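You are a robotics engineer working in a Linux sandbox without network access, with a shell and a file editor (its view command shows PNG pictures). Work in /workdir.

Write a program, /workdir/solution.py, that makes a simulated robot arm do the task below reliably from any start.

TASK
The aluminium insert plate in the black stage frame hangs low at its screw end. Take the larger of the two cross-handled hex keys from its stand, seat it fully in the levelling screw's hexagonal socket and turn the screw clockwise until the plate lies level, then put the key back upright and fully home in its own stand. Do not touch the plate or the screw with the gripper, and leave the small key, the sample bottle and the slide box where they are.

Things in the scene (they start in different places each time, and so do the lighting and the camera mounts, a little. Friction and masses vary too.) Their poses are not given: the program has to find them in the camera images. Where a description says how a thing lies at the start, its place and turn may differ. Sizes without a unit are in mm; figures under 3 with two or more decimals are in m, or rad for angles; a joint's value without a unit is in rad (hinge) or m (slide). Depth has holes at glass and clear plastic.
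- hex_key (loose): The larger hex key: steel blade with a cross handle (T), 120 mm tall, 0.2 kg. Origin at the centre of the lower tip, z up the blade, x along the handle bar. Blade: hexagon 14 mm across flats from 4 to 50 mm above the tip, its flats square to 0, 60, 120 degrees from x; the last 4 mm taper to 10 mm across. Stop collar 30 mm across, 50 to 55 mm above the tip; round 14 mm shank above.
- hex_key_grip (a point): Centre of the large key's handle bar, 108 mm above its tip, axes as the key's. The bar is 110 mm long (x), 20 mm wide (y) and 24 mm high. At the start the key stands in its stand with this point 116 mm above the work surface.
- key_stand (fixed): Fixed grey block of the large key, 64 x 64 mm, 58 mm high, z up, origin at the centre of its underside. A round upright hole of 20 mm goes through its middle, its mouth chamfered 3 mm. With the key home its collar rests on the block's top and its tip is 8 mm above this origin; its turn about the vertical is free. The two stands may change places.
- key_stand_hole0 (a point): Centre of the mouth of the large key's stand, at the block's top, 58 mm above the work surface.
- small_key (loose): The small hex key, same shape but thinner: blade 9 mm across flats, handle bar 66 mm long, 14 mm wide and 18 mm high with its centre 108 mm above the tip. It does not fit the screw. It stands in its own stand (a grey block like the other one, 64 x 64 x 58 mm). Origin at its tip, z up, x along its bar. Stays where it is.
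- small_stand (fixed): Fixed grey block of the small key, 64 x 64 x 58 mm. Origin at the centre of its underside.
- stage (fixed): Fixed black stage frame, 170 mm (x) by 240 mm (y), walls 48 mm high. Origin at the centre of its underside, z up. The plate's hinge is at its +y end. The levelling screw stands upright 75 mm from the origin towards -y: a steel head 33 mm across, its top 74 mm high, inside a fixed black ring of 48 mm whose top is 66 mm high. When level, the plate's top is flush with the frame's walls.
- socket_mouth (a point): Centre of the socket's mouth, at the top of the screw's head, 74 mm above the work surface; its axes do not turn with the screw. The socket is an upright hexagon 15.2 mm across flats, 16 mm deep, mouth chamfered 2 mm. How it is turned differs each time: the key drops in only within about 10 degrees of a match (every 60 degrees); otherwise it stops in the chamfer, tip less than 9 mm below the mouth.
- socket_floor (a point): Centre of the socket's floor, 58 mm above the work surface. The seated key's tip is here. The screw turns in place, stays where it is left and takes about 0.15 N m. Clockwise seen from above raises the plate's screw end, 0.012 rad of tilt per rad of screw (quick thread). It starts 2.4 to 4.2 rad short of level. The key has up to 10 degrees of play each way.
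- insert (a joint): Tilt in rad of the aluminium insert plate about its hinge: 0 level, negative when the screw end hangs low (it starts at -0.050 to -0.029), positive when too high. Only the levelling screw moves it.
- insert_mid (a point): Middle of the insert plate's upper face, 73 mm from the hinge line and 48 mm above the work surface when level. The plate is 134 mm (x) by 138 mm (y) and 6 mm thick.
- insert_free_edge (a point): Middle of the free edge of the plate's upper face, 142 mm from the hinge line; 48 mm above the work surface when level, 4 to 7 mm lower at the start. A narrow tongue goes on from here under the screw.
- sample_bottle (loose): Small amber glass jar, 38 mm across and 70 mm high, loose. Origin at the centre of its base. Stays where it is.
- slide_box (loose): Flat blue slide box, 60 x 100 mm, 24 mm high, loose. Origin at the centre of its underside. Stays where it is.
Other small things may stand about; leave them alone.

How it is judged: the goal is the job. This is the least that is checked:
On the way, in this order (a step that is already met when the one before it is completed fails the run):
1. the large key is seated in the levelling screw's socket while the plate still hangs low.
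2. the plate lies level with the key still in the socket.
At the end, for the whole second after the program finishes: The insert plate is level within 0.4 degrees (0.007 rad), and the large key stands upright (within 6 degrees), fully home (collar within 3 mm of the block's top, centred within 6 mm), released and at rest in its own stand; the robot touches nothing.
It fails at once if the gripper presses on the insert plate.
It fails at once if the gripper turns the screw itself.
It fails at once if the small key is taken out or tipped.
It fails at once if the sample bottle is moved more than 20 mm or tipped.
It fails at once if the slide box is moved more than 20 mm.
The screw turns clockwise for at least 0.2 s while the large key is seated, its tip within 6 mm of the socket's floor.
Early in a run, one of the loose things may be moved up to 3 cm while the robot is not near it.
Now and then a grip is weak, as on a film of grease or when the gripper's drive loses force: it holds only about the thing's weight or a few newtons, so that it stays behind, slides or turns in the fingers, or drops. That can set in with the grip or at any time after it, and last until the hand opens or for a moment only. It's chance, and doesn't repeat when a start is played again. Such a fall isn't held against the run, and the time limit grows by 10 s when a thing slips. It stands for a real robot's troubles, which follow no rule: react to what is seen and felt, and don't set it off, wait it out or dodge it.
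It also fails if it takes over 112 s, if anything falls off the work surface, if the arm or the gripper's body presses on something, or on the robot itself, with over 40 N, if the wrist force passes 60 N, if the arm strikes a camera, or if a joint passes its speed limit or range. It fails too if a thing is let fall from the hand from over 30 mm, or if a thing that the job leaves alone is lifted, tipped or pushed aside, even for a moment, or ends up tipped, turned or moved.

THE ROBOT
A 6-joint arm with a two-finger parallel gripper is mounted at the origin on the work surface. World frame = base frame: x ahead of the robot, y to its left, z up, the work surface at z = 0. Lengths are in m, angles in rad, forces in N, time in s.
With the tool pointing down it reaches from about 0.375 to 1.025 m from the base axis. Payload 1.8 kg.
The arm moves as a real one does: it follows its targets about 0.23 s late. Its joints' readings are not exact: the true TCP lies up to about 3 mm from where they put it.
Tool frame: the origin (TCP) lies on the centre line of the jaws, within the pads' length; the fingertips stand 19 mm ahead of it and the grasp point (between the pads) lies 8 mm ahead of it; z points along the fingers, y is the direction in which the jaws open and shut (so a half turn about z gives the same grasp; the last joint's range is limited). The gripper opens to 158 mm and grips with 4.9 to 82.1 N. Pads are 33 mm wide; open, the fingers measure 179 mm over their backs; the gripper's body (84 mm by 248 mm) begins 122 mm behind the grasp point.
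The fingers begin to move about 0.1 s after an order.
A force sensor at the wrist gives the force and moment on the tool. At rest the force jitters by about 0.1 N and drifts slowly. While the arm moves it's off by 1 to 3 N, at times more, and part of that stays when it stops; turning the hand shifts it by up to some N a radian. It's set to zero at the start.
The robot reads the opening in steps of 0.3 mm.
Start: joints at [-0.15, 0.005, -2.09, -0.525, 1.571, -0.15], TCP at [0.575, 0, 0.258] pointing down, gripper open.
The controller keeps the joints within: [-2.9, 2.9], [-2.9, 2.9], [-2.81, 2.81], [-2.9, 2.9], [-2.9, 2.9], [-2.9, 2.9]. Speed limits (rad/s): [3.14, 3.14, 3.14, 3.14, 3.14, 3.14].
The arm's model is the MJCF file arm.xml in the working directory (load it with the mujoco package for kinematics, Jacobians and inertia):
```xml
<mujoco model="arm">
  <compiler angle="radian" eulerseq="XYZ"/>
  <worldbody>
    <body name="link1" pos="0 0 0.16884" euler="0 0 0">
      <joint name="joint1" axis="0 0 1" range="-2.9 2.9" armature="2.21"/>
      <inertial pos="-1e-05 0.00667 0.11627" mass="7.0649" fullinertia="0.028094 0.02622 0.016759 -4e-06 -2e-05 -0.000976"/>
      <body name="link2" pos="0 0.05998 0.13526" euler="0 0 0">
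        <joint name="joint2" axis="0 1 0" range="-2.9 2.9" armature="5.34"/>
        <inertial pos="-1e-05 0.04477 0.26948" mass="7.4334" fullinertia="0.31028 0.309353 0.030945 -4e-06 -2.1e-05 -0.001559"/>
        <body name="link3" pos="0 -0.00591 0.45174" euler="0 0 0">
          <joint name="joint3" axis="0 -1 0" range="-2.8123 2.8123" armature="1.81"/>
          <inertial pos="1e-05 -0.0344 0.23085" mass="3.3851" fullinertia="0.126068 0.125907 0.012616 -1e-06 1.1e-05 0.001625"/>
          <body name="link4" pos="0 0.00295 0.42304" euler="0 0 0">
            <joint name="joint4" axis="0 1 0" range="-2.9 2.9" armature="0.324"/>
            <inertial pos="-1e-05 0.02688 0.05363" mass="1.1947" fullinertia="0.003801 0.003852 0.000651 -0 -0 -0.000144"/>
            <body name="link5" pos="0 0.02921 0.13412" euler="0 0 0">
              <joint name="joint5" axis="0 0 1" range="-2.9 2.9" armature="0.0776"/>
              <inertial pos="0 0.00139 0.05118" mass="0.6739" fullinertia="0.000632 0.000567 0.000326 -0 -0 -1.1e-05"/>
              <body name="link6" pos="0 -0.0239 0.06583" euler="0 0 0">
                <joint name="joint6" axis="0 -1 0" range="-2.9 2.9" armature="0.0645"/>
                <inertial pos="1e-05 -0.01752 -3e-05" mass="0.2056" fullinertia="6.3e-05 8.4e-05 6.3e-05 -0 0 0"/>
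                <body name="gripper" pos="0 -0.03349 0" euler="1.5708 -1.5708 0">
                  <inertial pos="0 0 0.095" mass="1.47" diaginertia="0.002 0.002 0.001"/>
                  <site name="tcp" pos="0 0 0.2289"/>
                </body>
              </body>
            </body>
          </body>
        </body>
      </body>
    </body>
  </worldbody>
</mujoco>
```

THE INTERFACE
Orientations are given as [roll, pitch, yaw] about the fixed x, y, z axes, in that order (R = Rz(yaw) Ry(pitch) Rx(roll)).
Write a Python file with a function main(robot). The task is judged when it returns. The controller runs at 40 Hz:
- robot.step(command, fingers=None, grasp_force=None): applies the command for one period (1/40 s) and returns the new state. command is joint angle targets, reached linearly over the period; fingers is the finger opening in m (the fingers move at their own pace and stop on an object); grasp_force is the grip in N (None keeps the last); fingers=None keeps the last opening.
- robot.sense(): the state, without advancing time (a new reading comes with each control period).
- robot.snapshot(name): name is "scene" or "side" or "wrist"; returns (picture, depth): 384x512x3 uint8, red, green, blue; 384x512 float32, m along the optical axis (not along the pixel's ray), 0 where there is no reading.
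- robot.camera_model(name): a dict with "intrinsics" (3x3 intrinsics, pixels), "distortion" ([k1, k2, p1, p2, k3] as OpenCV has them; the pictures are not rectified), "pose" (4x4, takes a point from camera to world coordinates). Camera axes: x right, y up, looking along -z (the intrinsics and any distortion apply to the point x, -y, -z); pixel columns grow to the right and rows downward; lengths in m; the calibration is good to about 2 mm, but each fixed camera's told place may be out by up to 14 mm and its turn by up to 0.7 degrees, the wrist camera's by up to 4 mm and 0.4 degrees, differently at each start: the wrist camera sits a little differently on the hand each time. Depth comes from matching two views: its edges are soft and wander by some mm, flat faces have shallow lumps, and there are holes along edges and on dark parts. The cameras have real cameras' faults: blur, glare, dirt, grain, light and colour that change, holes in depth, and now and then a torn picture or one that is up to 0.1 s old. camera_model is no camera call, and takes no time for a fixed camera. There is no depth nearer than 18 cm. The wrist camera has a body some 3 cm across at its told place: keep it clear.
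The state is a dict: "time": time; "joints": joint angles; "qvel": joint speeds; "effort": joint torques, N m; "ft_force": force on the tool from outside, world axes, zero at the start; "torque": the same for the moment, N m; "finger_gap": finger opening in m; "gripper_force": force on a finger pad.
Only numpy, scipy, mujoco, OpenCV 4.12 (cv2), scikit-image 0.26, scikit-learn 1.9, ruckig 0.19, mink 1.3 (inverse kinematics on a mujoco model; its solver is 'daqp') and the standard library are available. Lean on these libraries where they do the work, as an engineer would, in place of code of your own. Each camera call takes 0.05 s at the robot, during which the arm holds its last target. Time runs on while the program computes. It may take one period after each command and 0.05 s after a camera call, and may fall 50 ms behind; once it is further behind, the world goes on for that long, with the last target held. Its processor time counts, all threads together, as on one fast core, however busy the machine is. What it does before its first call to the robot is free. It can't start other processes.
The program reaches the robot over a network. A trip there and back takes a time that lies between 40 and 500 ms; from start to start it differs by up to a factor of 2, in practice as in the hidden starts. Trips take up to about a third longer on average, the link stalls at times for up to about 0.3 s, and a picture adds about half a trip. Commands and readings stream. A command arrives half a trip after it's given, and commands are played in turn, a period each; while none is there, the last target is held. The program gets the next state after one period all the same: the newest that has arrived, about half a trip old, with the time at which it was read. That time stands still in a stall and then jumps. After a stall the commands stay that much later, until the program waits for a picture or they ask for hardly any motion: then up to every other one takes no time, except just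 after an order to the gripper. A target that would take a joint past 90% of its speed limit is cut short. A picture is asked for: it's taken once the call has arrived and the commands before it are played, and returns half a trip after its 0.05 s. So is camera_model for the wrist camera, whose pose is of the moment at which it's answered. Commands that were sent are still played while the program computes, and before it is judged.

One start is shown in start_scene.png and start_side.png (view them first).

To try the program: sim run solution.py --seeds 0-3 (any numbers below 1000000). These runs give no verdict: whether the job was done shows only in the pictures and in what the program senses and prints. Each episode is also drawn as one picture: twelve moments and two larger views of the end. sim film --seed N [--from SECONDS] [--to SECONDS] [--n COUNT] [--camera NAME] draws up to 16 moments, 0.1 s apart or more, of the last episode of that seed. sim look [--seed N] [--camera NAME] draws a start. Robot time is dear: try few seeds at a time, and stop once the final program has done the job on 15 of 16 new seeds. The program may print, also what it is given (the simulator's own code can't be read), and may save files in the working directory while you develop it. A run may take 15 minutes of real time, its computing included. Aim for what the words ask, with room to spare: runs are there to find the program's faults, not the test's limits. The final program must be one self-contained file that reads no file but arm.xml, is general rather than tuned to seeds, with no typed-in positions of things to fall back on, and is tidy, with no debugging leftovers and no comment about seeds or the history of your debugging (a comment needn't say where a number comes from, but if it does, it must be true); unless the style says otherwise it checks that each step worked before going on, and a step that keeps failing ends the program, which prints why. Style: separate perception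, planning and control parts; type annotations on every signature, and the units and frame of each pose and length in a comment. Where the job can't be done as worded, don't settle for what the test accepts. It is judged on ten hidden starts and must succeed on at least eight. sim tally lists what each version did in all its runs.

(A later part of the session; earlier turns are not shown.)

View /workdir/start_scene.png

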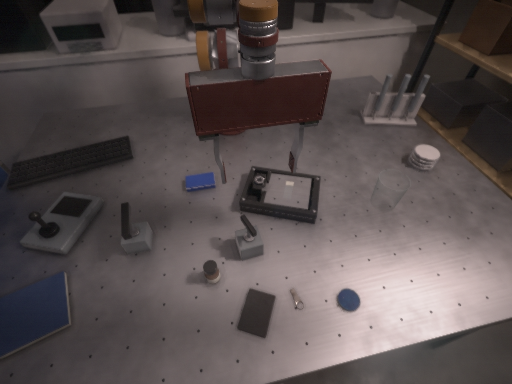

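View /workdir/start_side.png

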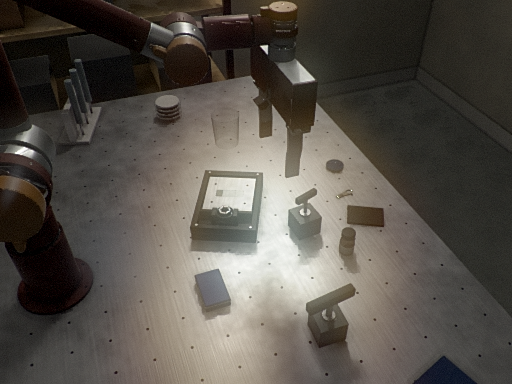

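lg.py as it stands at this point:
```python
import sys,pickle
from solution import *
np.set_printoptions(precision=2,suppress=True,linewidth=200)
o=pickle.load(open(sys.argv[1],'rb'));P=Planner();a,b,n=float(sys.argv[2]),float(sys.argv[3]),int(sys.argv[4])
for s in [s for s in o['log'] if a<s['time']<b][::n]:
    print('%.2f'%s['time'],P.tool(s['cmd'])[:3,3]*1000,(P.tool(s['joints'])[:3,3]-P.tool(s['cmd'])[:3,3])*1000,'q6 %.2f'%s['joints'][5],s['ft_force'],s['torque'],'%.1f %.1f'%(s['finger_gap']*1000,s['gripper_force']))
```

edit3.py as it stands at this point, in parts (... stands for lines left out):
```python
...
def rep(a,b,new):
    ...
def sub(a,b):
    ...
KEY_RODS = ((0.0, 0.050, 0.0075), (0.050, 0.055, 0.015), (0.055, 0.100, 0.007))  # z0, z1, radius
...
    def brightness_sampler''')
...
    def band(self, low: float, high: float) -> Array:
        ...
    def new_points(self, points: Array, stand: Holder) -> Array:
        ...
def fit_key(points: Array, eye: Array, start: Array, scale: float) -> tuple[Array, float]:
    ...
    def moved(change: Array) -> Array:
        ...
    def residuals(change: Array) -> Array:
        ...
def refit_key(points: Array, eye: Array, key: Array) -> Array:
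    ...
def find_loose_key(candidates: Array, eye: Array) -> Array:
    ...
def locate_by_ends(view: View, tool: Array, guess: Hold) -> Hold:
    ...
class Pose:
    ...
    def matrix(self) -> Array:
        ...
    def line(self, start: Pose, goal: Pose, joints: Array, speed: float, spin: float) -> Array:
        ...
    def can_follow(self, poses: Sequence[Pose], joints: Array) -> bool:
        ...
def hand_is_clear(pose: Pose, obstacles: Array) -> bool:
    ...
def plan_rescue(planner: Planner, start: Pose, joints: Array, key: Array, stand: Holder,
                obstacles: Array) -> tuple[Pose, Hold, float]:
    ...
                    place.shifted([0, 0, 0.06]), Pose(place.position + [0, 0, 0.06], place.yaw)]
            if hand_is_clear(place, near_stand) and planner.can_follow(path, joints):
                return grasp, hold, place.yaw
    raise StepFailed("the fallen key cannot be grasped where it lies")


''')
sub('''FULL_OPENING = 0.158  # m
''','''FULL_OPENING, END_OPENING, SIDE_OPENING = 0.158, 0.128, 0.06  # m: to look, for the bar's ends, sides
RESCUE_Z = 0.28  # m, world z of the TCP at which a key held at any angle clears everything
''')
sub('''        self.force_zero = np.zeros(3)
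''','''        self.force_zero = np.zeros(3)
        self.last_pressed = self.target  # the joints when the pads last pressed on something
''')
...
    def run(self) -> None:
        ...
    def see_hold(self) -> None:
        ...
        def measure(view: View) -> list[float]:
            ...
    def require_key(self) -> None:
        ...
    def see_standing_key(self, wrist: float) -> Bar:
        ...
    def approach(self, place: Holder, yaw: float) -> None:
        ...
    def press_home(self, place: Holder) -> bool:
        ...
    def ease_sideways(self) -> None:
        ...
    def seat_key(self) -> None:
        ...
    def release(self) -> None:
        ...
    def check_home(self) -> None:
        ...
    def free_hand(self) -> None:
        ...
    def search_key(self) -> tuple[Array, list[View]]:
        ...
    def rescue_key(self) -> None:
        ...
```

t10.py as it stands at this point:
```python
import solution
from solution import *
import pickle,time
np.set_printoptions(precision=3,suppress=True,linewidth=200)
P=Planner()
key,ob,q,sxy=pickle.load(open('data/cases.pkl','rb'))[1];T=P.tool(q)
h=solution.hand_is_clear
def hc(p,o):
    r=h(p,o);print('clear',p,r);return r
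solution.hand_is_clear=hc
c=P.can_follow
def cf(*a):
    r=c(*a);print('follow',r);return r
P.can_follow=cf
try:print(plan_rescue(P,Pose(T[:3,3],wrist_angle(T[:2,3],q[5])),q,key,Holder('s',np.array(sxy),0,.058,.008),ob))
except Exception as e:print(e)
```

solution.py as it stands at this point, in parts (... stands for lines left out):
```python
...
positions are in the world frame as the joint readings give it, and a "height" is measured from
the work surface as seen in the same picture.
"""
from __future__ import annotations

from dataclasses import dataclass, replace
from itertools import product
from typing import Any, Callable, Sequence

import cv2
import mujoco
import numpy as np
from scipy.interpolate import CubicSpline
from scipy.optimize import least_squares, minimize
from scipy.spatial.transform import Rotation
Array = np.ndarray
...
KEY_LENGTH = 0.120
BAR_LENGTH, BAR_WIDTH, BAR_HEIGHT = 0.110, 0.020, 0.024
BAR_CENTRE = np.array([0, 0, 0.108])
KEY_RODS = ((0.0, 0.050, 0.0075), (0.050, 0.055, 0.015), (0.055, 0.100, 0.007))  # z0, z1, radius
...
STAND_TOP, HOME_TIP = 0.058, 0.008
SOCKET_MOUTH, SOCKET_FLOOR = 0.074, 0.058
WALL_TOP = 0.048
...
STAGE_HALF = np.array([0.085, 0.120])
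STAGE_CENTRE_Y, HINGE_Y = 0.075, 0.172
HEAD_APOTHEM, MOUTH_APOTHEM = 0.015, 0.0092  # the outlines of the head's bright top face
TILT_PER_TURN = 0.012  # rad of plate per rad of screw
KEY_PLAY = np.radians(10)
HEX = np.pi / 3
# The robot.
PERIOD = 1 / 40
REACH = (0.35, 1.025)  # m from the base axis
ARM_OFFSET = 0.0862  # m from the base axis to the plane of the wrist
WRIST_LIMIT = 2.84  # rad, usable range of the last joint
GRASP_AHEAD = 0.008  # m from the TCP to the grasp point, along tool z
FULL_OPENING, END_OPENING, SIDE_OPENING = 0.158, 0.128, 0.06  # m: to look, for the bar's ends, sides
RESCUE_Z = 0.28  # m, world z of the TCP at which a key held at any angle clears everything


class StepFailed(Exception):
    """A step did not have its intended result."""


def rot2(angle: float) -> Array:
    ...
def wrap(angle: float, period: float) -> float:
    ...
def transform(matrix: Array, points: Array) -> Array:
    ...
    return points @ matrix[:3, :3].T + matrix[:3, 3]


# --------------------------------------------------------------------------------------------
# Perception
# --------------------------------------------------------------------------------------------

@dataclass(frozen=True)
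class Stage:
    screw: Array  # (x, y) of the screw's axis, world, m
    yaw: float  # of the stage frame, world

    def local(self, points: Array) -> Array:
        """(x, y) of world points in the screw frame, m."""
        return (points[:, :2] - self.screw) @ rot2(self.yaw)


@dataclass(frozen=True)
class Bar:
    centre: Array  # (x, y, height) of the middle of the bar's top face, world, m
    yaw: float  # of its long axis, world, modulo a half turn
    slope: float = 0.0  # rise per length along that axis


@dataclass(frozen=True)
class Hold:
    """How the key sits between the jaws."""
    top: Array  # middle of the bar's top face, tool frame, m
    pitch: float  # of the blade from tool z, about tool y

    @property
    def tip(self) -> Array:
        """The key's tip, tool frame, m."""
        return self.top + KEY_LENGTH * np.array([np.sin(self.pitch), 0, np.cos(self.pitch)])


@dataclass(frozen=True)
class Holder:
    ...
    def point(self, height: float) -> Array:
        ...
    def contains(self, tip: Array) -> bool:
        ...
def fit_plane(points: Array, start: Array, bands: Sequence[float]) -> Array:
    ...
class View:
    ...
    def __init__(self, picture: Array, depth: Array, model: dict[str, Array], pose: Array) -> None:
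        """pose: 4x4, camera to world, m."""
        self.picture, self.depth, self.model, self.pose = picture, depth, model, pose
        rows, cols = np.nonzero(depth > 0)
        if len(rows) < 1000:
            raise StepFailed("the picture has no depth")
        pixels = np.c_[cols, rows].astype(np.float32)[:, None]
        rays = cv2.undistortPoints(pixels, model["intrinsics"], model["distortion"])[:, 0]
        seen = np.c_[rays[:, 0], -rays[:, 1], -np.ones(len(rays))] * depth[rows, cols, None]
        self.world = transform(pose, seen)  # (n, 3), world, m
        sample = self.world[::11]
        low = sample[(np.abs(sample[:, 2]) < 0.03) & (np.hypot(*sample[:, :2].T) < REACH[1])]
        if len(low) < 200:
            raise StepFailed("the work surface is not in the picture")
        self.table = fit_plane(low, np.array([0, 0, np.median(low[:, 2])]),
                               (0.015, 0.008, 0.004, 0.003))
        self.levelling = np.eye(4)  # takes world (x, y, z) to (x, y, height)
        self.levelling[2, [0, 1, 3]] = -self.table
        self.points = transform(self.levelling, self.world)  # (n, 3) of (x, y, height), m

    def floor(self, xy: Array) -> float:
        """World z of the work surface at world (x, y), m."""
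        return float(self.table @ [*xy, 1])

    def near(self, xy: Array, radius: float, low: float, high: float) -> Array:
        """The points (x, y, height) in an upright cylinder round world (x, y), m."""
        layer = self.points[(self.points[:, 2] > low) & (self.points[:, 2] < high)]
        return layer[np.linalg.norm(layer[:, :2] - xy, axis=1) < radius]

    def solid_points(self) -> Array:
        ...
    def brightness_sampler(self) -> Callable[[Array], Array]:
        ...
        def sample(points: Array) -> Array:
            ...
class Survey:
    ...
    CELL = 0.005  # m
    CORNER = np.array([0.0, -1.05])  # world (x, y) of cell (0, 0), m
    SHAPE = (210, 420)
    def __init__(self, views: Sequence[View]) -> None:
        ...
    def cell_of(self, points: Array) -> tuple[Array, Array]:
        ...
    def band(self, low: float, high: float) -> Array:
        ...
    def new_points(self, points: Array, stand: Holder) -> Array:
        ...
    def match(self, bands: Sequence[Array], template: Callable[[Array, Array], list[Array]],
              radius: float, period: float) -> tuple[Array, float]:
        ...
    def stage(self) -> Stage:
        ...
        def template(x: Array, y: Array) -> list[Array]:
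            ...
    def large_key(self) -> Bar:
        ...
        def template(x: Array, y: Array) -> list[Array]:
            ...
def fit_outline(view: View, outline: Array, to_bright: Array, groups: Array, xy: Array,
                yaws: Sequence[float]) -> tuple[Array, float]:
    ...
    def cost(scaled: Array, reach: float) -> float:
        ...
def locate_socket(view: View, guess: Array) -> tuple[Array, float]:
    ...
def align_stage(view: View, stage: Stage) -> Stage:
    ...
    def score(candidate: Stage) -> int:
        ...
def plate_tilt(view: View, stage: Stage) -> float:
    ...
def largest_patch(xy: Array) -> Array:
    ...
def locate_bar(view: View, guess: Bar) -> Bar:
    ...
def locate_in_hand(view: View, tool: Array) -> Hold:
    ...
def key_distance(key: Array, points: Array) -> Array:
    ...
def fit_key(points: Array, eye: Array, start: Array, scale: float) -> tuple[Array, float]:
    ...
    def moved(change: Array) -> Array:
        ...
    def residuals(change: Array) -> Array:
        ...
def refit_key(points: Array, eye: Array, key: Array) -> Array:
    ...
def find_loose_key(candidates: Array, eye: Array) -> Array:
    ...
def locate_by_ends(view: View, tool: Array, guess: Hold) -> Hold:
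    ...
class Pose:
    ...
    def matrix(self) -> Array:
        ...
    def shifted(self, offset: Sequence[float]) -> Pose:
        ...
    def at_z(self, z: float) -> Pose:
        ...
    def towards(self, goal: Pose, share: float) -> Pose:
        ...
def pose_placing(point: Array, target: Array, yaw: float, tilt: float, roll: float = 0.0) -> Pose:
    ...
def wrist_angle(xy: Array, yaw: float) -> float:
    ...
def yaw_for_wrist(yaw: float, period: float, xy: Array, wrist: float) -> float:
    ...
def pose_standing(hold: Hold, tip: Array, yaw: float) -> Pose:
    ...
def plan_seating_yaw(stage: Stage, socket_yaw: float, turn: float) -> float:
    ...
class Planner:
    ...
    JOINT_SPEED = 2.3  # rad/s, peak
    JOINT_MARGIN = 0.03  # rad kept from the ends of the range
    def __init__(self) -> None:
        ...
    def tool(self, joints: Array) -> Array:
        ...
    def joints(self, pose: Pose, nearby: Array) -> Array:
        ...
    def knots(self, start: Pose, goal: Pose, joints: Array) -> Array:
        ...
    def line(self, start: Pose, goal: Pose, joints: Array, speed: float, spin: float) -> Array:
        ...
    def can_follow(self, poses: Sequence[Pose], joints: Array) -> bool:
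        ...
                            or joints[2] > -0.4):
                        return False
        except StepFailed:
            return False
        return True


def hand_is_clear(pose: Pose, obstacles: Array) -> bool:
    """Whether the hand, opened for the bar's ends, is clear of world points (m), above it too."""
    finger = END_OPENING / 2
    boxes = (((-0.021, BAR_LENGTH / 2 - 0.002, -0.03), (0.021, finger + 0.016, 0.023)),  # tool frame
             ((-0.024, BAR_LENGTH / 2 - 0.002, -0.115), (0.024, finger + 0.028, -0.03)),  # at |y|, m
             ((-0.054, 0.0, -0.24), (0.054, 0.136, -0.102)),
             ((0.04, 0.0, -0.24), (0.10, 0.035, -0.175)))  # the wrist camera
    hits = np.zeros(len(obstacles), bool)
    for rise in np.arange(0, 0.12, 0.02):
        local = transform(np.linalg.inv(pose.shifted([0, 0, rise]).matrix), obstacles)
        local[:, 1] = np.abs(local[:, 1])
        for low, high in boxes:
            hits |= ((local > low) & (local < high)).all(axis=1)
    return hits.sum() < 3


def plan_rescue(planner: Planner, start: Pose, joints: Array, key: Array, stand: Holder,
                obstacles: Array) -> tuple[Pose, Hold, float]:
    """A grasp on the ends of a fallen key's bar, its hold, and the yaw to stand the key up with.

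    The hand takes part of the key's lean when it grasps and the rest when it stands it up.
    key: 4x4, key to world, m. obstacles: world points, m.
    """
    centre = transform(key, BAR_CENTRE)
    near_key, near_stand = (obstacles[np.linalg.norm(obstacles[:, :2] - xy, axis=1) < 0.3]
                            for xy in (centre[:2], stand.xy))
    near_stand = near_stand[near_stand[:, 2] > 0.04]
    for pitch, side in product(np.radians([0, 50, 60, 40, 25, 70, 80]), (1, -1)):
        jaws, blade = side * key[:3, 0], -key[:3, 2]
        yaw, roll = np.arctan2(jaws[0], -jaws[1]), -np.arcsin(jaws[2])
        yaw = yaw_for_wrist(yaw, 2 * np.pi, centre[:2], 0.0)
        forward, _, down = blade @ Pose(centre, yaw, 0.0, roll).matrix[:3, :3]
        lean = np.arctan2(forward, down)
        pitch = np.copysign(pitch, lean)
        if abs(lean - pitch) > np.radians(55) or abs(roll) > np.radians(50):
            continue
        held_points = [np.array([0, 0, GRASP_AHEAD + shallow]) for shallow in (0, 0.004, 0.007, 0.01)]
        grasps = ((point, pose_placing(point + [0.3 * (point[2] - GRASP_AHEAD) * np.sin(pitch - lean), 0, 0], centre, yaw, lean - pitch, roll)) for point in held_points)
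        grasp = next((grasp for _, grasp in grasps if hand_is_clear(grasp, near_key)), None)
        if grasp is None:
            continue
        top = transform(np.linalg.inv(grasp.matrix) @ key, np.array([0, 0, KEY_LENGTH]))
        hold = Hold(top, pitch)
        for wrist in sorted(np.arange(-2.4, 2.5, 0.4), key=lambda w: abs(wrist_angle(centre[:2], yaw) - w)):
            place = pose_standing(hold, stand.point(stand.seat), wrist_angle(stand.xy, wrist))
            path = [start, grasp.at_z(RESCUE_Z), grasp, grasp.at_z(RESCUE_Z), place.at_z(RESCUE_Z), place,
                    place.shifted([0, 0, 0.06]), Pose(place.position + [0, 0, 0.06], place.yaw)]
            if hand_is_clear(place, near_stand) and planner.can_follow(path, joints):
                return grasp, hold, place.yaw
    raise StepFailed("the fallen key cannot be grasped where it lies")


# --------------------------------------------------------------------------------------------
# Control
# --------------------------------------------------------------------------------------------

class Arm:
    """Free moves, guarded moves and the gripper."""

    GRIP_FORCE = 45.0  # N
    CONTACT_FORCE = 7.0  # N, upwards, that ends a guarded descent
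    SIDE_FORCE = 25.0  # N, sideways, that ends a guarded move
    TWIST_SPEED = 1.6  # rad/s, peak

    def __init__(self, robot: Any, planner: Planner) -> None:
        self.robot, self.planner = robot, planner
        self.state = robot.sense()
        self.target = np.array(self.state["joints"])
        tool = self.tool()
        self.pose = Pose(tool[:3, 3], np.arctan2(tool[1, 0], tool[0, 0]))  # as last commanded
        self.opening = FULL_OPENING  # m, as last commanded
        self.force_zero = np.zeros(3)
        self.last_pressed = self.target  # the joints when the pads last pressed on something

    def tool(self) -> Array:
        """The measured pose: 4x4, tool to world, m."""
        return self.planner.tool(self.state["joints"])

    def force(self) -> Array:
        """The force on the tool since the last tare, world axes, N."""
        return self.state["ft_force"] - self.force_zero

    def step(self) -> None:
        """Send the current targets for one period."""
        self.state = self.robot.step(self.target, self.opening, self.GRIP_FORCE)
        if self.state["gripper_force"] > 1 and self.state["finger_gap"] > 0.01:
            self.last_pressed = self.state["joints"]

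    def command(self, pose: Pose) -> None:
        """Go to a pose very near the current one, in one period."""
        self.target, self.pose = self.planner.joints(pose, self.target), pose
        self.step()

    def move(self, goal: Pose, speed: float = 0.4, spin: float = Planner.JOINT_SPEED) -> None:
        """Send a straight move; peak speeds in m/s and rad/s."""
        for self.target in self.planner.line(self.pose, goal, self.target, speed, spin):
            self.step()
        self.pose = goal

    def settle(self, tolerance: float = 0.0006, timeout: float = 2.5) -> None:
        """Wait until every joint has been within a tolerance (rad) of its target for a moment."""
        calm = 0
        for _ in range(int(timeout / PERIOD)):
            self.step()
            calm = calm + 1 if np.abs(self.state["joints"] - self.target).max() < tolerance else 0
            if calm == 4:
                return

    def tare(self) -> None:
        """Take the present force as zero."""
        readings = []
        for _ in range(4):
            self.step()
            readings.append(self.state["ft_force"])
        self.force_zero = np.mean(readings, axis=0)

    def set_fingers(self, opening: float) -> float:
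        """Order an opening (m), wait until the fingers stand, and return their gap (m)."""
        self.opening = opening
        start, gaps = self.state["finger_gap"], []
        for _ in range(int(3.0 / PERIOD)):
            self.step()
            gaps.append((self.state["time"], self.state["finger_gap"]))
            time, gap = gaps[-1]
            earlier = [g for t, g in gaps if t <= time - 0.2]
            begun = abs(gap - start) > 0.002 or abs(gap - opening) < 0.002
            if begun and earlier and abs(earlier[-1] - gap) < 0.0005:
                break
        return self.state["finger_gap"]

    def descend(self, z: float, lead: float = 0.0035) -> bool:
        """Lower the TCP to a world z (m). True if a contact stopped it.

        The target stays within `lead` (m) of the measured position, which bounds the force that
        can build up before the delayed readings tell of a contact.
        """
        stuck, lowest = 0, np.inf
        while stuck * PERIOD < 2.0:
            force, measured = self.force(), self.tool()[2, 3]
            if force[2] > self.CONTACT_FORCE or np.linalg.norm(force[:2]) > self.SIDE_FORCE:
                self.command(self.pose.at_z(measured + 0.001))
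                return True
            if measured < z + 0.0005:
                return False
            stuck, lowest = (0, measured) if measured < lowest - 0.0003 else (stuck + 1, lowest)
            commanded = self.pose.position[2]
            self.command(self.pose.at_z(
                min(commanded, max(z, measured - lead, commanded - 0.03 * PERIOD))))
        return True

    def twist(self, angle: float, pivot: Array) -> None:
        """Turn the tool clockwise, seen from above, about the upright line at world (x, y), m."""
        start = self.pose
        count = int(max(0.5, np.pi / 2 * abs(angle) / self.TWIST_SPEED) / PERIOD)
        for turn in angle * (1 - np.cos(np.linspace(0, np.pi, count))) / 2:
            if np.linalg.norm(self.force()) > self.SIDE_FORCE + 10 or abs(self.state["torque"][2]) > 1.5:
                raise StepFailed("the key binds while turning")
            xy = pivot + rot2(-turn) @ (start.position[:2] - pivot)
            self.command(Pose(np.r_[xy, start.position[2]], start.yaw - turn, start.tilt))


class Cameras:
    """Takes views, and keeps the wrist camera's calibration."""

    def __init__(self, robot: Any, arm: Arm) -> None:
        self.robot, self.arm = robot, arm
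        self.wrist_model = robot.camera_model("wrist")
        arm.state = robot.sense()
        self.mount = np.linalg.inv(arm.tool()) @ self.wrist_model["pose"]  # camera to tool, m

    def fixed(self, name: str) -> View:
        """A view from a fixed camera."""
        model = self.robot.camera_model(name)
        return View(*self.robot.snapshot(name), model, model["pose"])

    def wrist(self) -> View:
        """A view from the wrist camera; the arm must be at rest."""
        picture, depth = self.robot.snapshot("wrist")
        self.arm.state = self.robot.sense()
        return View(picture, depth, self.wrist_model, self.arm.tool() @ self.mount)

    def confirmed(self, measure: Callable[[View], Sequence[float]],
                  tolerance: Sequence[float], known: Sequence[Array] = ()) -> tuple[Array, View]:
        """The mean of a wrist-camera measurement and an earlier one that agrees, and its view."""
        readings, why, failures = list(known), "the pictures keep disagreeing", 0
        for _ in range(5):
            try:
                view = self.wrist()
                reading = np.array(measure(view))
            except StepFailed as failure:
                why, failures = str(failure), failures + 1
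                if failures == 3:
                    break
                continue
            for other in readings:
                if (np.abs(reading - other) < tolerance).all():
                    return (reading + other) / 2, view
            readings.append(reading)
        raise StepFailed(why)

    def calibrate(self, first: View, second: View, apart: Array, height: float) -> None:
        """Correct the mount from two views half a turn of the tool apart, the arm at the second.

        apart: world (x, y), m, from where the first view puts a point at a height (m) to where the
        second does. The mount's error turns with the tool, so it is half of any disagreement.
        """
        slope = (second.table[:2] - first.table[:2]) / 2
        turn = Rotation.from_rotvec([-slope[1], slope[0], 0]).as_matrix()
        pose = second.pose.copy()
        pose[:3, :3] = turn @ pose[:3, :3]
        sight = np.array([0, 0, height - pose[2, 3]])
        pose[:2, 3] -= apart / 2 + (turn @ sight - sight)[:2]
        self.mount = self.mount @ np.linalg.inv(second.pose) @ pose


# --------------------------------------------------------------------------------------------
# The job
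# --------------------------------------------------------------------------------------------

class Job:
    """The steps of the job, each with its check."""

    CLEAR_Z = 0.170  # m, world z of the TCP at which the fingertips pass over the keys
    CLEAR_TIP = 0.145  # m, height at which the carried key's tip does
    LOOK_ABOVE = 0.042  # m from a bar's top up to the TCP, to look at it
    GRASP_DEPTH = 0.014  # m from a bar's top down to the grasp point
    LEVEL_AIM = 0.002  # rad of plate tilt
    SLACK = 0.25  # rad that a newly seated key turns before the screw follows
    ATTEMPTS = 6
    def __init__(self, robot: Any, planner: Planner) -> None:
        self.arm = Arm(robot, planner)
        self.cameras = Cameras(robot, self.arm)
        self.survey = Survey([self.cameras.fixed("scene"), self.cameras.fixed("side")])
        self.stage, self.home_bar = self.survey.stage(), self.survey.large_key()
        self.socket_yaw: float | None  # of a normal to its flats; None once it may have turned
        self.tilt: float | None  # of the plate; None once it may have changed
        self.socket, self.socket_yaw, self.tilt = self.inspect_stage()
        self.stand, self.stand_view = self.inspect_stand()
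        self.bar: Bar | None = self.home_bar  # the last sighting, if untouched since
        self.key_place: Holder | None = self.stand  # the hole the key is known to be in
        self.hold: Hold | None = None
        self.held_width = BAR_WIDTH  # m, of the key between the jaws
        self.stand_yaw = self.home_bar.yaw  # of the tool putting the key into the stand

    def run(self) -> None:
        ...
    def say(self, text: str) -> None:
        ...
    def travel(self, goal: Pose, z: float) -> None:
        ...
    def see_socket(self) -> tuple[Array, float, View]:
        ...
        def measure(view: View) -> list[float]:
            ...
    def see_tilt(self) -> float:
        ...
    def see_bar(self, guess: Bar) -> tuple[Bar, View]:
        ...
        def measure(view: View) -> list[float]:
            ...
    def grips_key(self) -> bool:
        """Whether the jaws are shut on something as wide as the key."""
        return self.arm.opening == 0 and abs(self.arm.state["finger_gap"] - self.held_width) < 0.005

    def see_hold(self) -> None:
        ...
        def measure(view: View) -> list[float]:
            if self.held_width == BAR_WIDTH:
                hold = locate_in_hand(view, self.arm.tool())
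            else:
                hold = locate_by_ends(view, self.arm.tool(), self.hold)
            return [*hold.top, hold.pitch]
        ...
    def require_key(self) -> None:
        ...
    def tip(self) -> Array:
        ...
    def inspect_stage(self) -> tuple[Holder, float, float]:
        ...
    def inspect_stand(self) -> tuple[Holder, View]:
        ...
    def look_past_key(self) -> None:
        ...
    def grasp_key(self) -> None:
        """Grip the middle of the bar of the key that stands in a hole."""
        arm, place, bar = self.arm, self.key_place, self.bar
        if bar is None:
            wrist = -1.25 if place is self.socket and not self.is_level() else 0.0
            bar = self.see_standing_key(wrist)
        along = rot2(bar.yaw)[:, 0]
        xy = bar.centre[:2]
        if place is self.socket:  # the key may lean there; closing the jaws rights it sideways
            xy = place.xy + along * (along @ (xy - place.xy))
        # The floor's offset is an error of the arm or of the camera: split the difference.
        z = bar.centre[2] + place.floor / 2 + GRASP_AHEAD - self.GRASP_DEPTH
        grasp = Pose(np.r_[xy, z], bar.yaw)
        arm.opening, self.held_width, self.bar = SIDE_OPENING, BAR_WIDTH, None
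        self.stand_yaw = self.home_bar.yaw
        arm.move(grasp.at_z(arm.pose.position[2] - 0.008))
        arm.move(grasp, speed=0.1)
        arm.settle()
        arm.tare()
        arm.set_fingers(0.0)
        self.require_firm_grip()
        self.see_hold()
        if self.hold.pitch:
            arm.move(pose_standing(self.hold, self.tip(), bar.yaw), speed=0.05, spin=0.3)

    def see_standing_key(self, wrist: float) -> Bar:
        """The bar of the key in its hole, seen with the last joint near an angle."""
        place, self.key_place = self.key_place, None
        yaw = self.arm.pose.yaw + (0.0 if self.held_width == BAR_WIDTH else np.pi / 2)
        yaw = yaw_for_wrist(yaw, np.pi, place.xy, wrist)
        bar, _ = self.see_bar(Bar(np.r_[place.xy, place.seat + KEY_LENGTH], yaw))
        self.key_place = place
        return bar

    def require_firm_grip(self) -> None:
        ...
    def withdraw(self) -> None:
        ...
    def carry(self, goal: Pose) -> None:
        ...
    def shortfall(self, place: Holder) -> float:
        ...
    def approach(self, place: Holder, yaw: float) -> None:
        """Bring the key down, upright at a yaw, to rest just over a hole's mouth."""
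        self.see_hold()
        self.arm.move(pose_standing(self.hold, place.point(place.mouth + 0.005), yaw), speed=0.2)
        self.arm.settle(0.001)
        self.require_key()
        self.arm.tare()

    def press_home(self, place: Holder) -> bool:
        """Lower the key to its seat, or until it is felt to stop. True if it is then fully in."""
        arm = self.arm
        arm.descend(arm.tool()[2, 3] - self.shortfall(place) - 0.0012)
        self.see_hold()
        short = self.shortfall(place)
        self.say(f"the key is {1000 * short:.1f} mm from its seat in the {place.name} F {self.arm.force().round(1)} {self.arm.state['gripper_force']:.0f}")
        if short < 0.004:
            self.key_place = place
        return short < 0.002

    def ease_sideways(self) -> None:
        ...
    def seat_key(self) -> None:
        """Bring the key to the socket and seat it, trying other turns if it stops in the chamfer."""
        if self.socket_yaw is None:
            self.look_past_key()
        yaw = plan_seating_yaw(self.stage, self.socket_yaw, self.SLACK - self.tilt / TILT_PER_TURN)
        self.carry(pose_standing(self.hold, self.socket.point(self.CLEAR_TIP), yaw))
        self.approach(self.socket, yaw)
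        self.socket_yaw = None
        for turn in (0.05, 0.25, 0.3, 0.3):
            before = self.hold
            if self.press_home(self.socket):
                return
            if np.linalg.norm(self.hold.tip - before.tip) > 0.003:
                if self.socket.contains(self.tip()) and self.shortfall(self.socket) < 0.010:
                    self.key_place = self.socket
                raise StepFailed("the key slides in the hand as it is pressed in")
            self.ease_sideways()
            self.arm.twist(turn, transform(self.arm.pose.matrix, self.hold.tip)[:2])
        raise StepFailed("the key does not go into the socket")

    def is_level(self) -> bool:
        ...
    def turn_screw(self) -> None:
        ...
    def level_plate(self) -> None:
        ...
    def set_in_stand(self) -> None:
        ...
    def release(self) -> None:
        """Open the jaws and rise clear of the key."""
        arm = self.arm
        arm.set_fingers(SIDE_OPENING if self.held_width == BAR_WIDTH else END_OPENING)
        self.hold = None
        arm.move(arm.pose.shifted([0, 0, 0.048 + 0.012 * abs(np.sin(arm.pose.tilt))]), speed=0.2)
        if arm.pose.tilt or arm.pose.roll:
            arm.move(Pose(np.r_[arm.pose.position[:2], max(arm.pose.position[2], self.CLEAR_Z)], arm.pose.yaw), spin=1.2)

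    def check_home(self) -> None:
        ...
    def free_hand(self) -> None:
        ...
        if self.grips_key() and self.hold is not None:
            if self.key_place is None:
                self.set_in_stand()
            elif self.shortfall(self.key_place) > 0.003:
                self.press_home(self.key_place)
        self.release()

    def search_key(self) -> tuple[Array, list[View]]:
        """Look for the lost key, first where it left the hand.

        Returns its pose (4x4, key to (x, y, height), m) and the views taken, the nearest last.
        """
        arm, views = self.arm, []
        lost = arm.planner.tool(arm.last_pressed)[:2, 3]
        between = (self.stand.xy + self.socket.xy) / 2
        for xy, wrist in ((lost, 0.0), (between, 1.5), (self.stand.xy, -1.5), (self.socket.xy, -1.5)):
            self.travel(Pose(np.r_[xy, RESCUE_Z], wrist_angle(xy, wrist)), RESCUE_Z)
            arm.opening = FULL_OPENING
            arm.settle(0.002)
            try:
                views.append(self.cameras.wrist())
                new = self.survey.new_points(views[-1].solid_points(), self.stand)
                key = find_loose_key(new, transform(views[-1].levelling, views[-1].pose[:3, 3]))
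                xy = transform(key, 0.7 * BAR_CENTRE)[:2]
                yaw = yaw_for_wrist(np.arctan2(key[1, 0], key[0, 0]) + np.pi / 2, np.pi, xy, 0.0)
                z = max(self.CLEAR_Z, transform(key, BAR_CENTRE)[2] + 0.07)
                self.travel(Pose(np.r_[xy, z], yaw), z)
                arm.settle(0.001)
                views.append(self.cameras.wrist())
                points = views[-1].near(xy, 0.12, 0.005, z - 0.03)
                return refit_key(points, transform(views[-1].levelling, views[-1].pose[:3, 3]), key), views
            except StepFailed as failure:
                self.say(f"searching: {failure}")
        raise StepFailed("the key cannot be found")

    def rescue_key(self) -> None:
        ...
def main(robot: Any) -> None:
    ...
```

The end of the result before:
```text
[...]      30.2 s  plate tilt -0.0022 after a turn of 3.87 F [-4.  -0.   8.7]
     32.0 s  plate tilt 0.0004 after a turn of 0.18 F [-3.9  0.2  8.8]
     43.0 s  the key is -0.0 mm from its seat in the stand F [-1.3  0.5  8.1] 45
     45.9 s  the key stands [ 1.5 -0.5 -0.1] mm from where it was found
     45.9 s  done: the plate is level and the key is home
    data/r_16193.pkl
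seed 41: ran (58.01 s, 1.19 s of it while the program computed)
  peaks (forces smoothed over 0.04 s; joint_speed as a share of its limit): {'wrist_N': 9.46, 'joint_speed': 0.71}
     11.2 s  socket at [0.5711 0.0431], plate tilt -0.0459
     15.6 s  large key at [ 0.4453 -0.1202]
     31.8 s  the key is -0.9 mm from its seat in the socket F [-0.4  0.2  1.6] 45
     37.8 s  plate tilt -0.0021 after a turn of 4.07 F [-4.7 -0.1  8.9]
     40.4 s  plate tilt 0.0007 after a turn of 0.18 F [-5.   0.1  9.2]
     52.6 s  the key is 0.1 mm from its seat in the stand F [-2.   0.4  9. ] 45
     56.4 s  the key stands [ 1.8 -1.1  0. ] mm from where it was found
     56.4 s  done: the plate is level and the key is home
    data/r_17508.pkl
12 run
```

```bash
cd /workdir; python lg.py data/r_6070.pkl 38 44 6; cat > edit4.py <<'E'
s=open('solution.py').read()
def rep(a,b,new):
    global s
    i=s.index(a);j=s.index(b,i) if b else len(s);s=s[:i]+new+s[j:]
def sub(a,b):
    global s
    assert a in s,a
    s=s.replace(a,b)
rep('FULL_OPENING, END','RESCUE_Z =','FULL_OPENING = 0.158  # m\n')
sub("Callable, Sequence","Callable, Iterator, Sequence")
sub('''@dataclass(frozen=True)
class Pose:''','''@dataclass(frozen=True)
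class Grip:
    """A way to take the key."""
    point: Array  # that comes between the pads, key frame, m
    width: float  # of the key between the jaws, m
    opening: float  # of the jaws going in and out, m


BAR_SIDES = Grip(BAR_CENTRE, BAR_WIDTH, 0.060)  # for the job
BAR_ENDS = Grip(BAR_CENTRE, BAR_LENGTH, 0.128)  # to stand a fallen key up
SHANK = Grip(np.array([0, 0, 0.0755]), 0.014, 0.032)  # to move a fallen key that is hemmed in


@dataclass(frozen=True)
class Pose:''')
rep('def hand_is_clear','# ------','''class Surroundings:
    """What stands about the key, to plan the grasp of a fallen one."""

    def __init__(self, points: Array, floor: float) -> None:
        """points: (x, y, height) of everything but the key, m. floor: world z of the surface, m."""
        self.floor = floor
        self.bare = points[points[:, 2] < 0.005, :2]  # world (x, y) of bare work surface, m
        raised = points[points[:, 2] >= 0.005]
        _, first, count = np.unique(np.round(raised / 0.004) @ [1e6, 1e3, 1],
                                    return_index=True, return_counts=True)
        self.obstacles = raised[first[count > 1]] + [0, 0, floor]  # world, m

    def admit(self, pose: Pose, grip: Grip) -> bool:
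        """Whether the open hand is clear at a pose and on its way straight down to it."""
        inner, outer = grip.width / 2, grip.opening / 2
        boxes = np.array([  # opposite corners as (x, |y|, z), tool frame, m
            ((-0.018, inner, -0.030), (0.018, outer + 0.013, 0.021)),  # fingertips
            ((-0.022, inner, -0.115), (0.022, outer + 0.028, -0.030)),  # fingers
            ((-0.054, 0.0, -0.240), (0.054, 0.136, -0.102)),  # body
            ((0.040, 0.0, -0.240), (0.100, 0.035, -0.175))])  # wrist camera
        tool = pose.matrix
        corners = np.array(list(product(boxes[0, :, 0], (-outer, outer), boxes[0, :, 2])))
        if transform(tool, corners)[:, 2].min() < self.floor + 0.001:
            return False
        local = (self.obstacles - pose.position) @ tool[:3, :3]
        local = local[np.linalg.norm(local, axis=1) < 0.3]
        hit = np.zeros(len(local), bool)
        for rise in np.arange(0, 0.12, 0.015):
            folded = local - rise * tool[2, :3]
            folded[:, 1] = np.abs(folded[:, 1])
            for low, high in boxes:
                hit |= ((folded > low) & (folded < high)).all(axis=1)
        return hit.sum() < 3

    def clear_spots(self, near: Array) -> list[Array]:
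        """A few world (x, y), m, on bare surface with room for the key, close to a world (x, y)."""
        cell, half = 0.01, 35
        index = np.round((self.bare - near) / cell).astype(int) + half
        bare = np.zeros((2 * half + 1,) * 2, np.uint8)
        bare[tuple(index[((index > 0) & (index < 2 * half)).all(axis=1)].T)] = 1
        room = cell * cv2.distanceTransform(cv2.medianBlur(bare, 3), cv2.DIST_L2, 5)
        spots = (np.argwhere(room > 0.075) - half) * cell + near
        merit = np.minimum(room[room > 0.075], 0.11) - 0.1 * np.linalg.norm(spots - near, axis=1)
        chosen: list[Array] = []
        for spot in spots[np.argsort(-merit)]:
            if np.linalg.norm(spot) > 0.42 and all(np.linalg.norm(spot - c) > 0.08 for c in chosen):
                chosen.append(spot)
        return chosen[:3]


def fallen_key_grasps(key: Array, grip: Grip, pitches: Sequence[float],
                      around: Surroundings) -> Iterator[tuple[Pose, Hold]]:
    """Clear grasps whose jaws close along the bar's axis, the hand at a pitch from the blade.

    key: 4x4, key to world, m.
    """
    point, blade = transform(key, grip.point), -key[:3, 2]
    for pitch, side in product(pitches, (1, -1)):
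        jaws = side * key[:3, 0]
        yaw = yaw_for_wrist(np.arctan2(jaws[0], -jaws[1]), 2 * np.pi, point[:2], 0.0)
        roll = -np.arcsin(np.clip(jaws[2], -1, 1))
        forward, _, down = blade @ Pose(point, yaw, 0.0, roll).matrix[:3, :3]
        lean = np.arctan2(forward, down)
        pitch = np.copysign(pitch, lean)
        if max(abs(lean - pitch), abs(roll)) > np.radians(50):
            continue
        for rise in np.arange(0.0, 0.007 if grip is SHANK else 0.015, 0.002):
            grasp = pose_placing(np.array([0, 0, GRASP_AHEAD]), point + [0, 0, rise],
                                 yaw, lean - pitch, roll)
            if around.admit(grasp, grip):
                top = transform(np.linalg.inv(grasp.matrix) @ key, np.array([0, 0, KEY_LENGTH]))
                yield grasp, Hold(top, pitch)
                break


def transfer(start: Pose, grasp: Pose, place: Pose) -> list[Pose]:
    """The corners of a pick and place by way of RESCUE_Z, ending with the hand pointing down."""
    risen = place.shifted([0, 0, 0.06])
    return [start, grasp.at_z(RESCUE_Z), grasp, grasp.at_z(RESCUE_Z), place.at_z(RESCUE_Z), place,
            risen, Pose(risen.position, risen.yaw)]


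def plan_standing_up(planner: Planner, start: Pose, joints: Array, key: Array, stand: Holder,
                     around: Surroundings) -> tuple[Pose, Hold, float] | None:
    """A grasp on the ends of a fallen key's bar, its hold, and the yaw to put it in the stand with.

    The hand takes part of the key's lean when it grasps and the rest when it stands it up.
    key: 4x4, key to world, m.
    """
    for grasp, hold in fallen_key_grasps(key, BAR_ENDS, np.radians([0, 55, 45, 65, 25, 75]), around):
        wrist = wrist_angle(grasp.position[:2], grasp.yaw)
        for goal in sorted(np.arange(-2.4, 2.5, 0.6), key=lambda angle: abs(angle - wrist)):
            place = pose_standing(hold, stand.point(stand.seat), wrist_angle(stand.xy, goal))
            if around.admit(place, BAR_ENDS) and planner.can_follow(transfer(start, grasp, place), joints):
                return grasp, hold, place.yaw
    return None


def plan_laying_clear(planner: Planner, start: Pose, joints: Array, key: Array, stand: Holder,
                      around: Surroundings) -> tuple[Pose, Pose, Array]:
    """A grasp on a fallen key's shank, a pose that lays it where it can be stood up, and its pose then.

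    Key poses are 4x4, key to world, m.
    """
    shank = transform(key, SHANK.point)
    for grasp, hold in fallen_key_grasps(key, SHANK, [np.pi / 2], around):
        in_hand = np.linalg.inv(grasp.matrix) @ key
        for spot, turn in product(around.clear_spots(shank[:2]), (0, 0.8, -0.8, 1.6, -1.6)):
            place = pose_placing(transform(in_hand, SHANK.point),
                                 np.r_[spot, around.floor + KEY_RODS[1][2]], grasp.yaw + turn, 0.0)
            laid = place.matrix @ in_hand
            if (planner.can_follow(transfer(start, grasp, place), joints)
                    and plan_standing_up(planner, start, joints, laid, stand, around)):
                return grasp, place, laid
    raise StepFailed("the fallen key cannot be grasped where it lies")


''')
sub("        self.held_width = BAR_WIDTH  # m, of the key between the jaws\n","        self.grip = BAR_SIDES\n")
sub("self.held_width == BAR_WIDTH else END_OPENING)","XX")
sub("arm.set_fingers(SIDE_OPENING if XX","arm.set_fingers(self.grip.opening)")
sub("self.held_width == BAR_WIDTH","self.grip is BAR_SIDES")
sub("- self.held_width)","- self.grip.width)")
sub("arm.opening, self.held_width, self.bar = SIDE_OPENING, BAR_WIDTH, None","arm.opening, self.grip, self.bar = BAR_SIDES.opening, BAR_SIDES, None")
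sub("SLACK = 0.25","SLACK = 0.33");sub("self.shortfall(place) - 0.0012","self.shortfall(place) - overtravel")
sub("def press_home(self, place: Holder) -> bool:","def press_home(self, place: Holder, overtravel: float = 0.001) -> bool:")
sub("if self.press_home(self.socket):","if self.press_home(self.socket, 0.0015):")
rep('    def search_key','def main','''    def look_closely(self, key: Array) -> tuple[Array, View]:
        """Go above a loose key; its refined pose (4x4, key to (x, y, height), m) and the view."""
        xy = transform(key, SHANK.point)[:2]
        yaw = yaw_for_wrist(np.arctan2(key[1, 0], key[0, 0]) + np.pi / 2, np.pi, xy, 0.0)
        z = max(self.CLEAR_Z, transform(key, BAR_CENTRE)[2] + 0.07)
        self.travel(Pose(np.r_[xy, z], yaw), z)
        self.arm.opening = FULL_OPENING
        self.arm.settle(0.001)
        view = self.cameras.wrist()
        return refit_key(view.near(xy, 0.12, 0.005, z - 0.03), view.eye, key), view

    def search_key(self) -> tuple[Array, list[View]]:
        """Look for the lost key, first where it left the hand.

        Returns its pose (4x4, key to (x, y, height), m) and the views taken, the nearest last.
        """
        arm, views = self.arm, []
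        lost = arm.planner.tool(arm.last_pressed)[:2, 3]
        between = (self.stand.xy + self.socket.xy) / 2
        for xy, wrist in ((lost, np.clip(arm.target[5], -1.0, 1.0)), (between, 1.5),
                          (self.stand.xy, -1.5), (self.socket.xy, -1.5)):
            self.travel(Pose(np.r_[xy, RESCUE_Z], wrist_angle(xy, wrist)), self.CLEAR_Z + 0.05)
            arm.opening = FULL_OPENING
            arm.settle(0.002)
            try:
                views.append(self.cameras.wrist())
                new = self.survey.new_points(views[-1].solid_points(), self.stand)
                key, view = self.look_closely(find_loose_key(new, views[-1].eye))
                return key, [*views, view]
            except StepFailed as failure:
                self.say(f"searching: {failure}")
        raise StepFailed("the key cannot be found")

    def pick_up(self, grasp: Pose, grip: Grip) -> None:
        """Take the fallen key with a planned grasp."""
        arm = self.arm
        arm.opening, self.grip, self.hold = grip.opening, grip, None
        self.travel(grasp.shifted([0, 0, 0.012]), max(self.CLEAR_Z, grasp.position[2] + 0.07))
        arm.settle(0.003)
        arm.tare()
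        arm.descend(grasp.position[2], lead=0.006)
        arm.set_fingers(0.0)
        self.require_key()
        self.require_firm_grip()

    def rescue_key(self) -> None:
        """Find the lost key and, unless it stands in a hole, put it back into its stand."""
        arm = self.arm
        seen, views = self.search_key()
        key = views[-1].unlevelled(seen)
        self.say(f"the key's tip is at {key[:3, 3].round(3)}, its axis along {key[:3, 2].round(2)}")
        for place in (self.stand, self.socket):
            if place.contains(key[:3, 3]) and seen[2, 3] < place.seat + 0.01 and key[2, 2] > 0.98:
                self.key_place, self.grip = place, BAR_SIDES
                self.bar, _ = self.see_bar(Bar(transform(seen, np.array([0, 0, KEY_LENGTH])),
                                               yaw_for_wrist(arm.pose.yaw + np.pi / 2, np.pi, place.xy, 0.0)))
                return
        earlier = self.stand_view.solid_points()
        earlier = earlier[np.linalg.norm(earlier[:, :2] - self.stand.xy, axis=1) > 0.065]
        points = np.concatenate([earlier, *(view.solid_points() for view in views)])[::2]
        around = Surroundings(points[key_distance(seen, points) > 0.007], key[2, 3] - seen[2, 3])
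        plan = plan_standing_up(arm.planner, arm.pose, arm.target, key, self.stand, around)
        if plan is None:
            self.say("the key is hemmed in: moving it to a clear spot")
            grasp, place, key = plan_laying_clear(arm.planner, arm.pose, arm.target, key,
                                                  self.stand, around)
            self.say(f"plan {grasp} {place}")
            self.pick_up(grasp, SHANK)
            self.travel(place.shifted([0, 0, 0.008]), self.CLEAR_Z)
            arm.settle(0.005)
            arm.descend(place.position[2], lead=0.006)
            arm.set_fingers(SHANK.opening)
            seen, view = self.look_closely(key)
            around.floor = view.floor(seen[:2, 3])
            plan = plan_standing_up(arm.planner, arm.pose, arm.target, view.unlevelled(seen),
                                    self.stand, around)
            if plan is None:
                raise StepFailed("the fallen key cannot be stood up from where it lies")
        self.say(f"plan {plan}")
        grasp, hold, self.stand_yaw = plan
        self.pick_up(grasp, BAR_ENDS)
        self.hold = hold
        arm.move(grasp.at_z(RESCUE_Z), speed=0.3)
        self.set_in_stand()
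        self.release()


''')
sub('''    def near(self''','''    def unlevelled(self, pose: Array) -> Array:
        """A pose (4x4, m) given in (x, y, height), moved to the world frame."""
        moved = pose.copy()
        moved[2, 3] += self.floor(pose[:2, 3])
        return moved

    def near(self''')
sub('''of (x, y, height), m

    def floor''','''of (x, y, height), m
        self.eye = transform(self.levelling, pose[:3, 3])  # the camera's (x, y, height), m

    def floor''')
open('solution.py','w').write(s)
E
python edit4.py; cat > t10.py <<'E'
from solution import *
import pickle,time
np.set_printoptions(precision=3,suppress=True,linewidth=200,legacy='1.25')
P=Planner()
for key,ob,q,sxy in pickle.load(open('data/cases.pkl','rb')):
    T=P.tool(q);t=time.process_time();A=Surroundings(ob,0.);a=(P,Pose(T[:3,3],wrist_angle(T[:2,3],q[5])),q,key,Holder('s',np.array(sxy),0,.058,.008),A)
    print(len(A.obstacles),plan_standing_up(*a),time.process_time()-t,A.clear_spots(key[:2,3]))
    try:print(plan_laying_clear(*a)[:2],time.process_time()-t)
    except StepFailed as e:print(e,time.process_time()-t)
E
OMP_NUM_THREADS=1 python t10.py
```

```text
38.02 [574.72 140.99 170.34] [-0.03 -0.02 -0.09] q6 2.33 [0.54 0.07 1.73] [ 0.01 -0.04  0.11] 19.8 33.5
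38.18 [574.72 140.99 170.34] [-0.03 -0.01 -0.09] q6 2.33 [0.44 0.21 1.45] [ 0.01 -0.04  0.12] 19.8 33.5
38.33 [574.72 140.99 170.34] [-0.02 -0.02 -0.09] q6 2.33 [0.37 0.26 1.48] [ 0.01 -0.04  0.12] 19.8 33.5
38.43 [574.72 140.99 171.74] [-0.04 -0.   -1.5 ] q6 2.33 [0.51 0.27 1.58] [ 0.01 -0.04  0.1 ] 19.8 33.5
38.62 [574.72 140.99 177.18] [-0.03 -0.01 -6.94] q6 2.30 [0.15 0.02 1.69] [ 0.02  0.   -0.01] 19.8 33.5
38.78 [574.72 140.99 179.34] [-0.04 -0.02 -9.1 ] q6 2.27 [0.15 0.08 1.58] [ 0.01 -0.   -0.  ] 19.8 33.5
38.92 [574.72 140.99 179.34] [-0.23 -0.22 -9.17] q6 2.25 [ 0.25 -0.27  2.07] [-0.06 -0.18  0.01] 19.8 33.5
39.08 [574.72 140.99 179.34] [-2.06 -1.85 -9.51] q6 2.24 [ 3.25 -2.13 -1.6 ] [-0.7  -1.26  0.03] 19.8 33.5
39.23 [574.72 140.99 179.34] [-2.2  -1.76 -5.85] q6 2.24 [ 2.97 -2.32 -3.05] [-0.87 -1.21  0.03] 19.8 33.5
39.35 [574.72 140.99 179.34] [-1.55 -0.76 -3.1 ] q6 2.24 [ 3.61 -1.63 -5.21] [-0.64 -1.38  0.03] 19.8 45.0
40.61 [574.72 140.99 175.01] [-0.99 -0.6   3.49] q6 2.24 [-1.68 -3.51 -4.49] [-1.36  0.78  0.02] 19.8 44.9
40.69 [574.72 140.99 175.  ] [-0.96 -0.6   3.55] q6 2.24 [-2.05 -3.59 -4.31] [-1.4   0.85  0.02] 19.8 44.9
40.69 [574.72 140.99 175.  ] [-0.96 -0.6   3.55] q6 2.24 [-2.05 -3.59 -4.31] [-1.4   0.85  0.02] 19.8 44.9
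41.06 [574.72 140.99 175.  ] [-0.77 -0.55  3.56] q6 2.24 [-5.53 -4.16 -3.78] [-1.61  2.23  0.03] 19.8 44.9
41.16 [574.72 140.99 175.  ] [-0.66 -0.52  3.58] q6 2.24 [-6.6  -4.09 -3.82] [-1.64  2.59  0.03] 19.8 45.0
41.35 [574.72 140.99 175.  ] [-0.32 -0.39  3.72] q6 2.24 [-7.74 -4.18 -4.57] [-1.64  3.02  0.02] 19.8 45.0
41.45 [574.72 140.99 175.  ] [-0.03 -0.25  3.83] q6 2.24 [-8.03 -4.3  -4.39] [-1.56  2.94  0.02] 19.8 45.0
41.66 [574.72 140.99 175.  ] [ 0.24 -0.14  3.83] q6 2.24 [-8.17 -3.94 -3.31] [-1.58  3.15  0.03] 19.8 45.0
41.81 [574.72 140.99 175.  ] [ 0.26 -0.12  3.82] q6 2.24 [-8.37 -4.   -2.95] [-1.59  3.23  0.02] 19.8 45.0
41.92 [574.72 140.99 175.  ] [ 0.26 -0.13  3.84] q6 2.24 [-8.42 -4.24 -3.  ] [-1.6   3.22  0.02] 19.8 45.0
42.08 [574.72 140.99 175.  ] [ 0.25 -0.11  3.83] q6 2.24 [-8.5  -4.12 -3.07] [-1.59  3.22  0.03] 19.8 45.0
42.22 [574.72 140.99 175.  ] [ 0.25 -0.13  3.81] q6 2.24 [-8.47 -4.15 -3.13] [-1.59  3.23  0.03] 19.8 45.0
42.39 [574.72 140.99 175.  ] [ 0.26 -0.13  3.84] q6 2.24 [-8.47 -4.11 -3.09] [-1.6   3.24  0.02] 19.8 45.0
43.11 [574.72 140.99 175.  ] [ 0.26 -0.13  3.82] q6 2.24 [-8.62 -4.19 -3.14] [-1.6   3.23  0.03] 19.8 45.0
43.28 [574.72 140.99 175.  ] [ 0.27 -0.13  3.84] q6 2.24 [-8.66 -4.15 -3.08] [-1.58  3.23  0.03] 19.8 45.0
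43.41 [574.72 140.99 175.  ] [ 0.26 -0.13  3.83] q6 2.24 [-8.67 -4.12 -3.06] [-1.6   3.24  0.02] 19.8 45.0
43.56 [574.72 140.99 175.  ] [5.92 4.2  9.3 ] q6 2.24 [1.7  1.61 2.04] [ 0.08 -0.17 -0.  ] 31.9 0.0
43.70 [574.72 140.99 175.  ] [4.09 2.66 5.87] q6 2.24 [-1.74 -0.05 -2.35] [-0.04  0.26  0.  ] 57.8 0.0
43.87 [574.72 140.99 175.  ] [4.09 1.64 4.43] q6 2.24 [-0.    0.71 -0.89] [ 0.02  0.09 -0.  ] 59.9 0.0
1877 None 0.027429348999999992 [array([0.604, 0.041]), array([ 0.664, -0.019]), array([0.644, 0.111])]
(Pose(position=array([0.469, 0.029, 0.025]), yaw=-0.5268386731519337, tilt=0.06921574237784811, roll=0.003358610282367497), Pose(position=array([0.599, 0.038, 0.027]), yaw=-1.3268386731519337, tilt=0.0, roll=0.0)) 1.0442348879999999
2563 (Pose(position=array([ 0.592, -0.143,  0.029]), yaw=-1.5416637685244943, tilt=0.6761130545357155, roll=-0.004222498128114457), Hold(top=array([-0.017, -0.   ,  0.01 ]), pitch=0.9599310885968813), -1.8600672167827135) 0.027806479000000106 [array([ 0.726, -0.296]), array([ 0.456, -0.306]), array([ 0.786, -0.236])]
(Pose(position=array([ 0.593, -0.18 ,  0.025]), yaw=-1.5416637685244945, tilt=0.06524781633770016, roll=-0.004222498128114457), Pose(position=array([ 0.723, -0.301,  0.027]), yaw=-1.5416637685244945, tilt=0.0, roll=0.0)) 0.08762079700000003
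2801 None 0.03362814699999994 [array([ 0.498, -0.371]), array([ 0.228, -0.361]), array([ 0.598, -0.321])]
the fallen key cannot be grasped where it lies 0.05133831999999994
```

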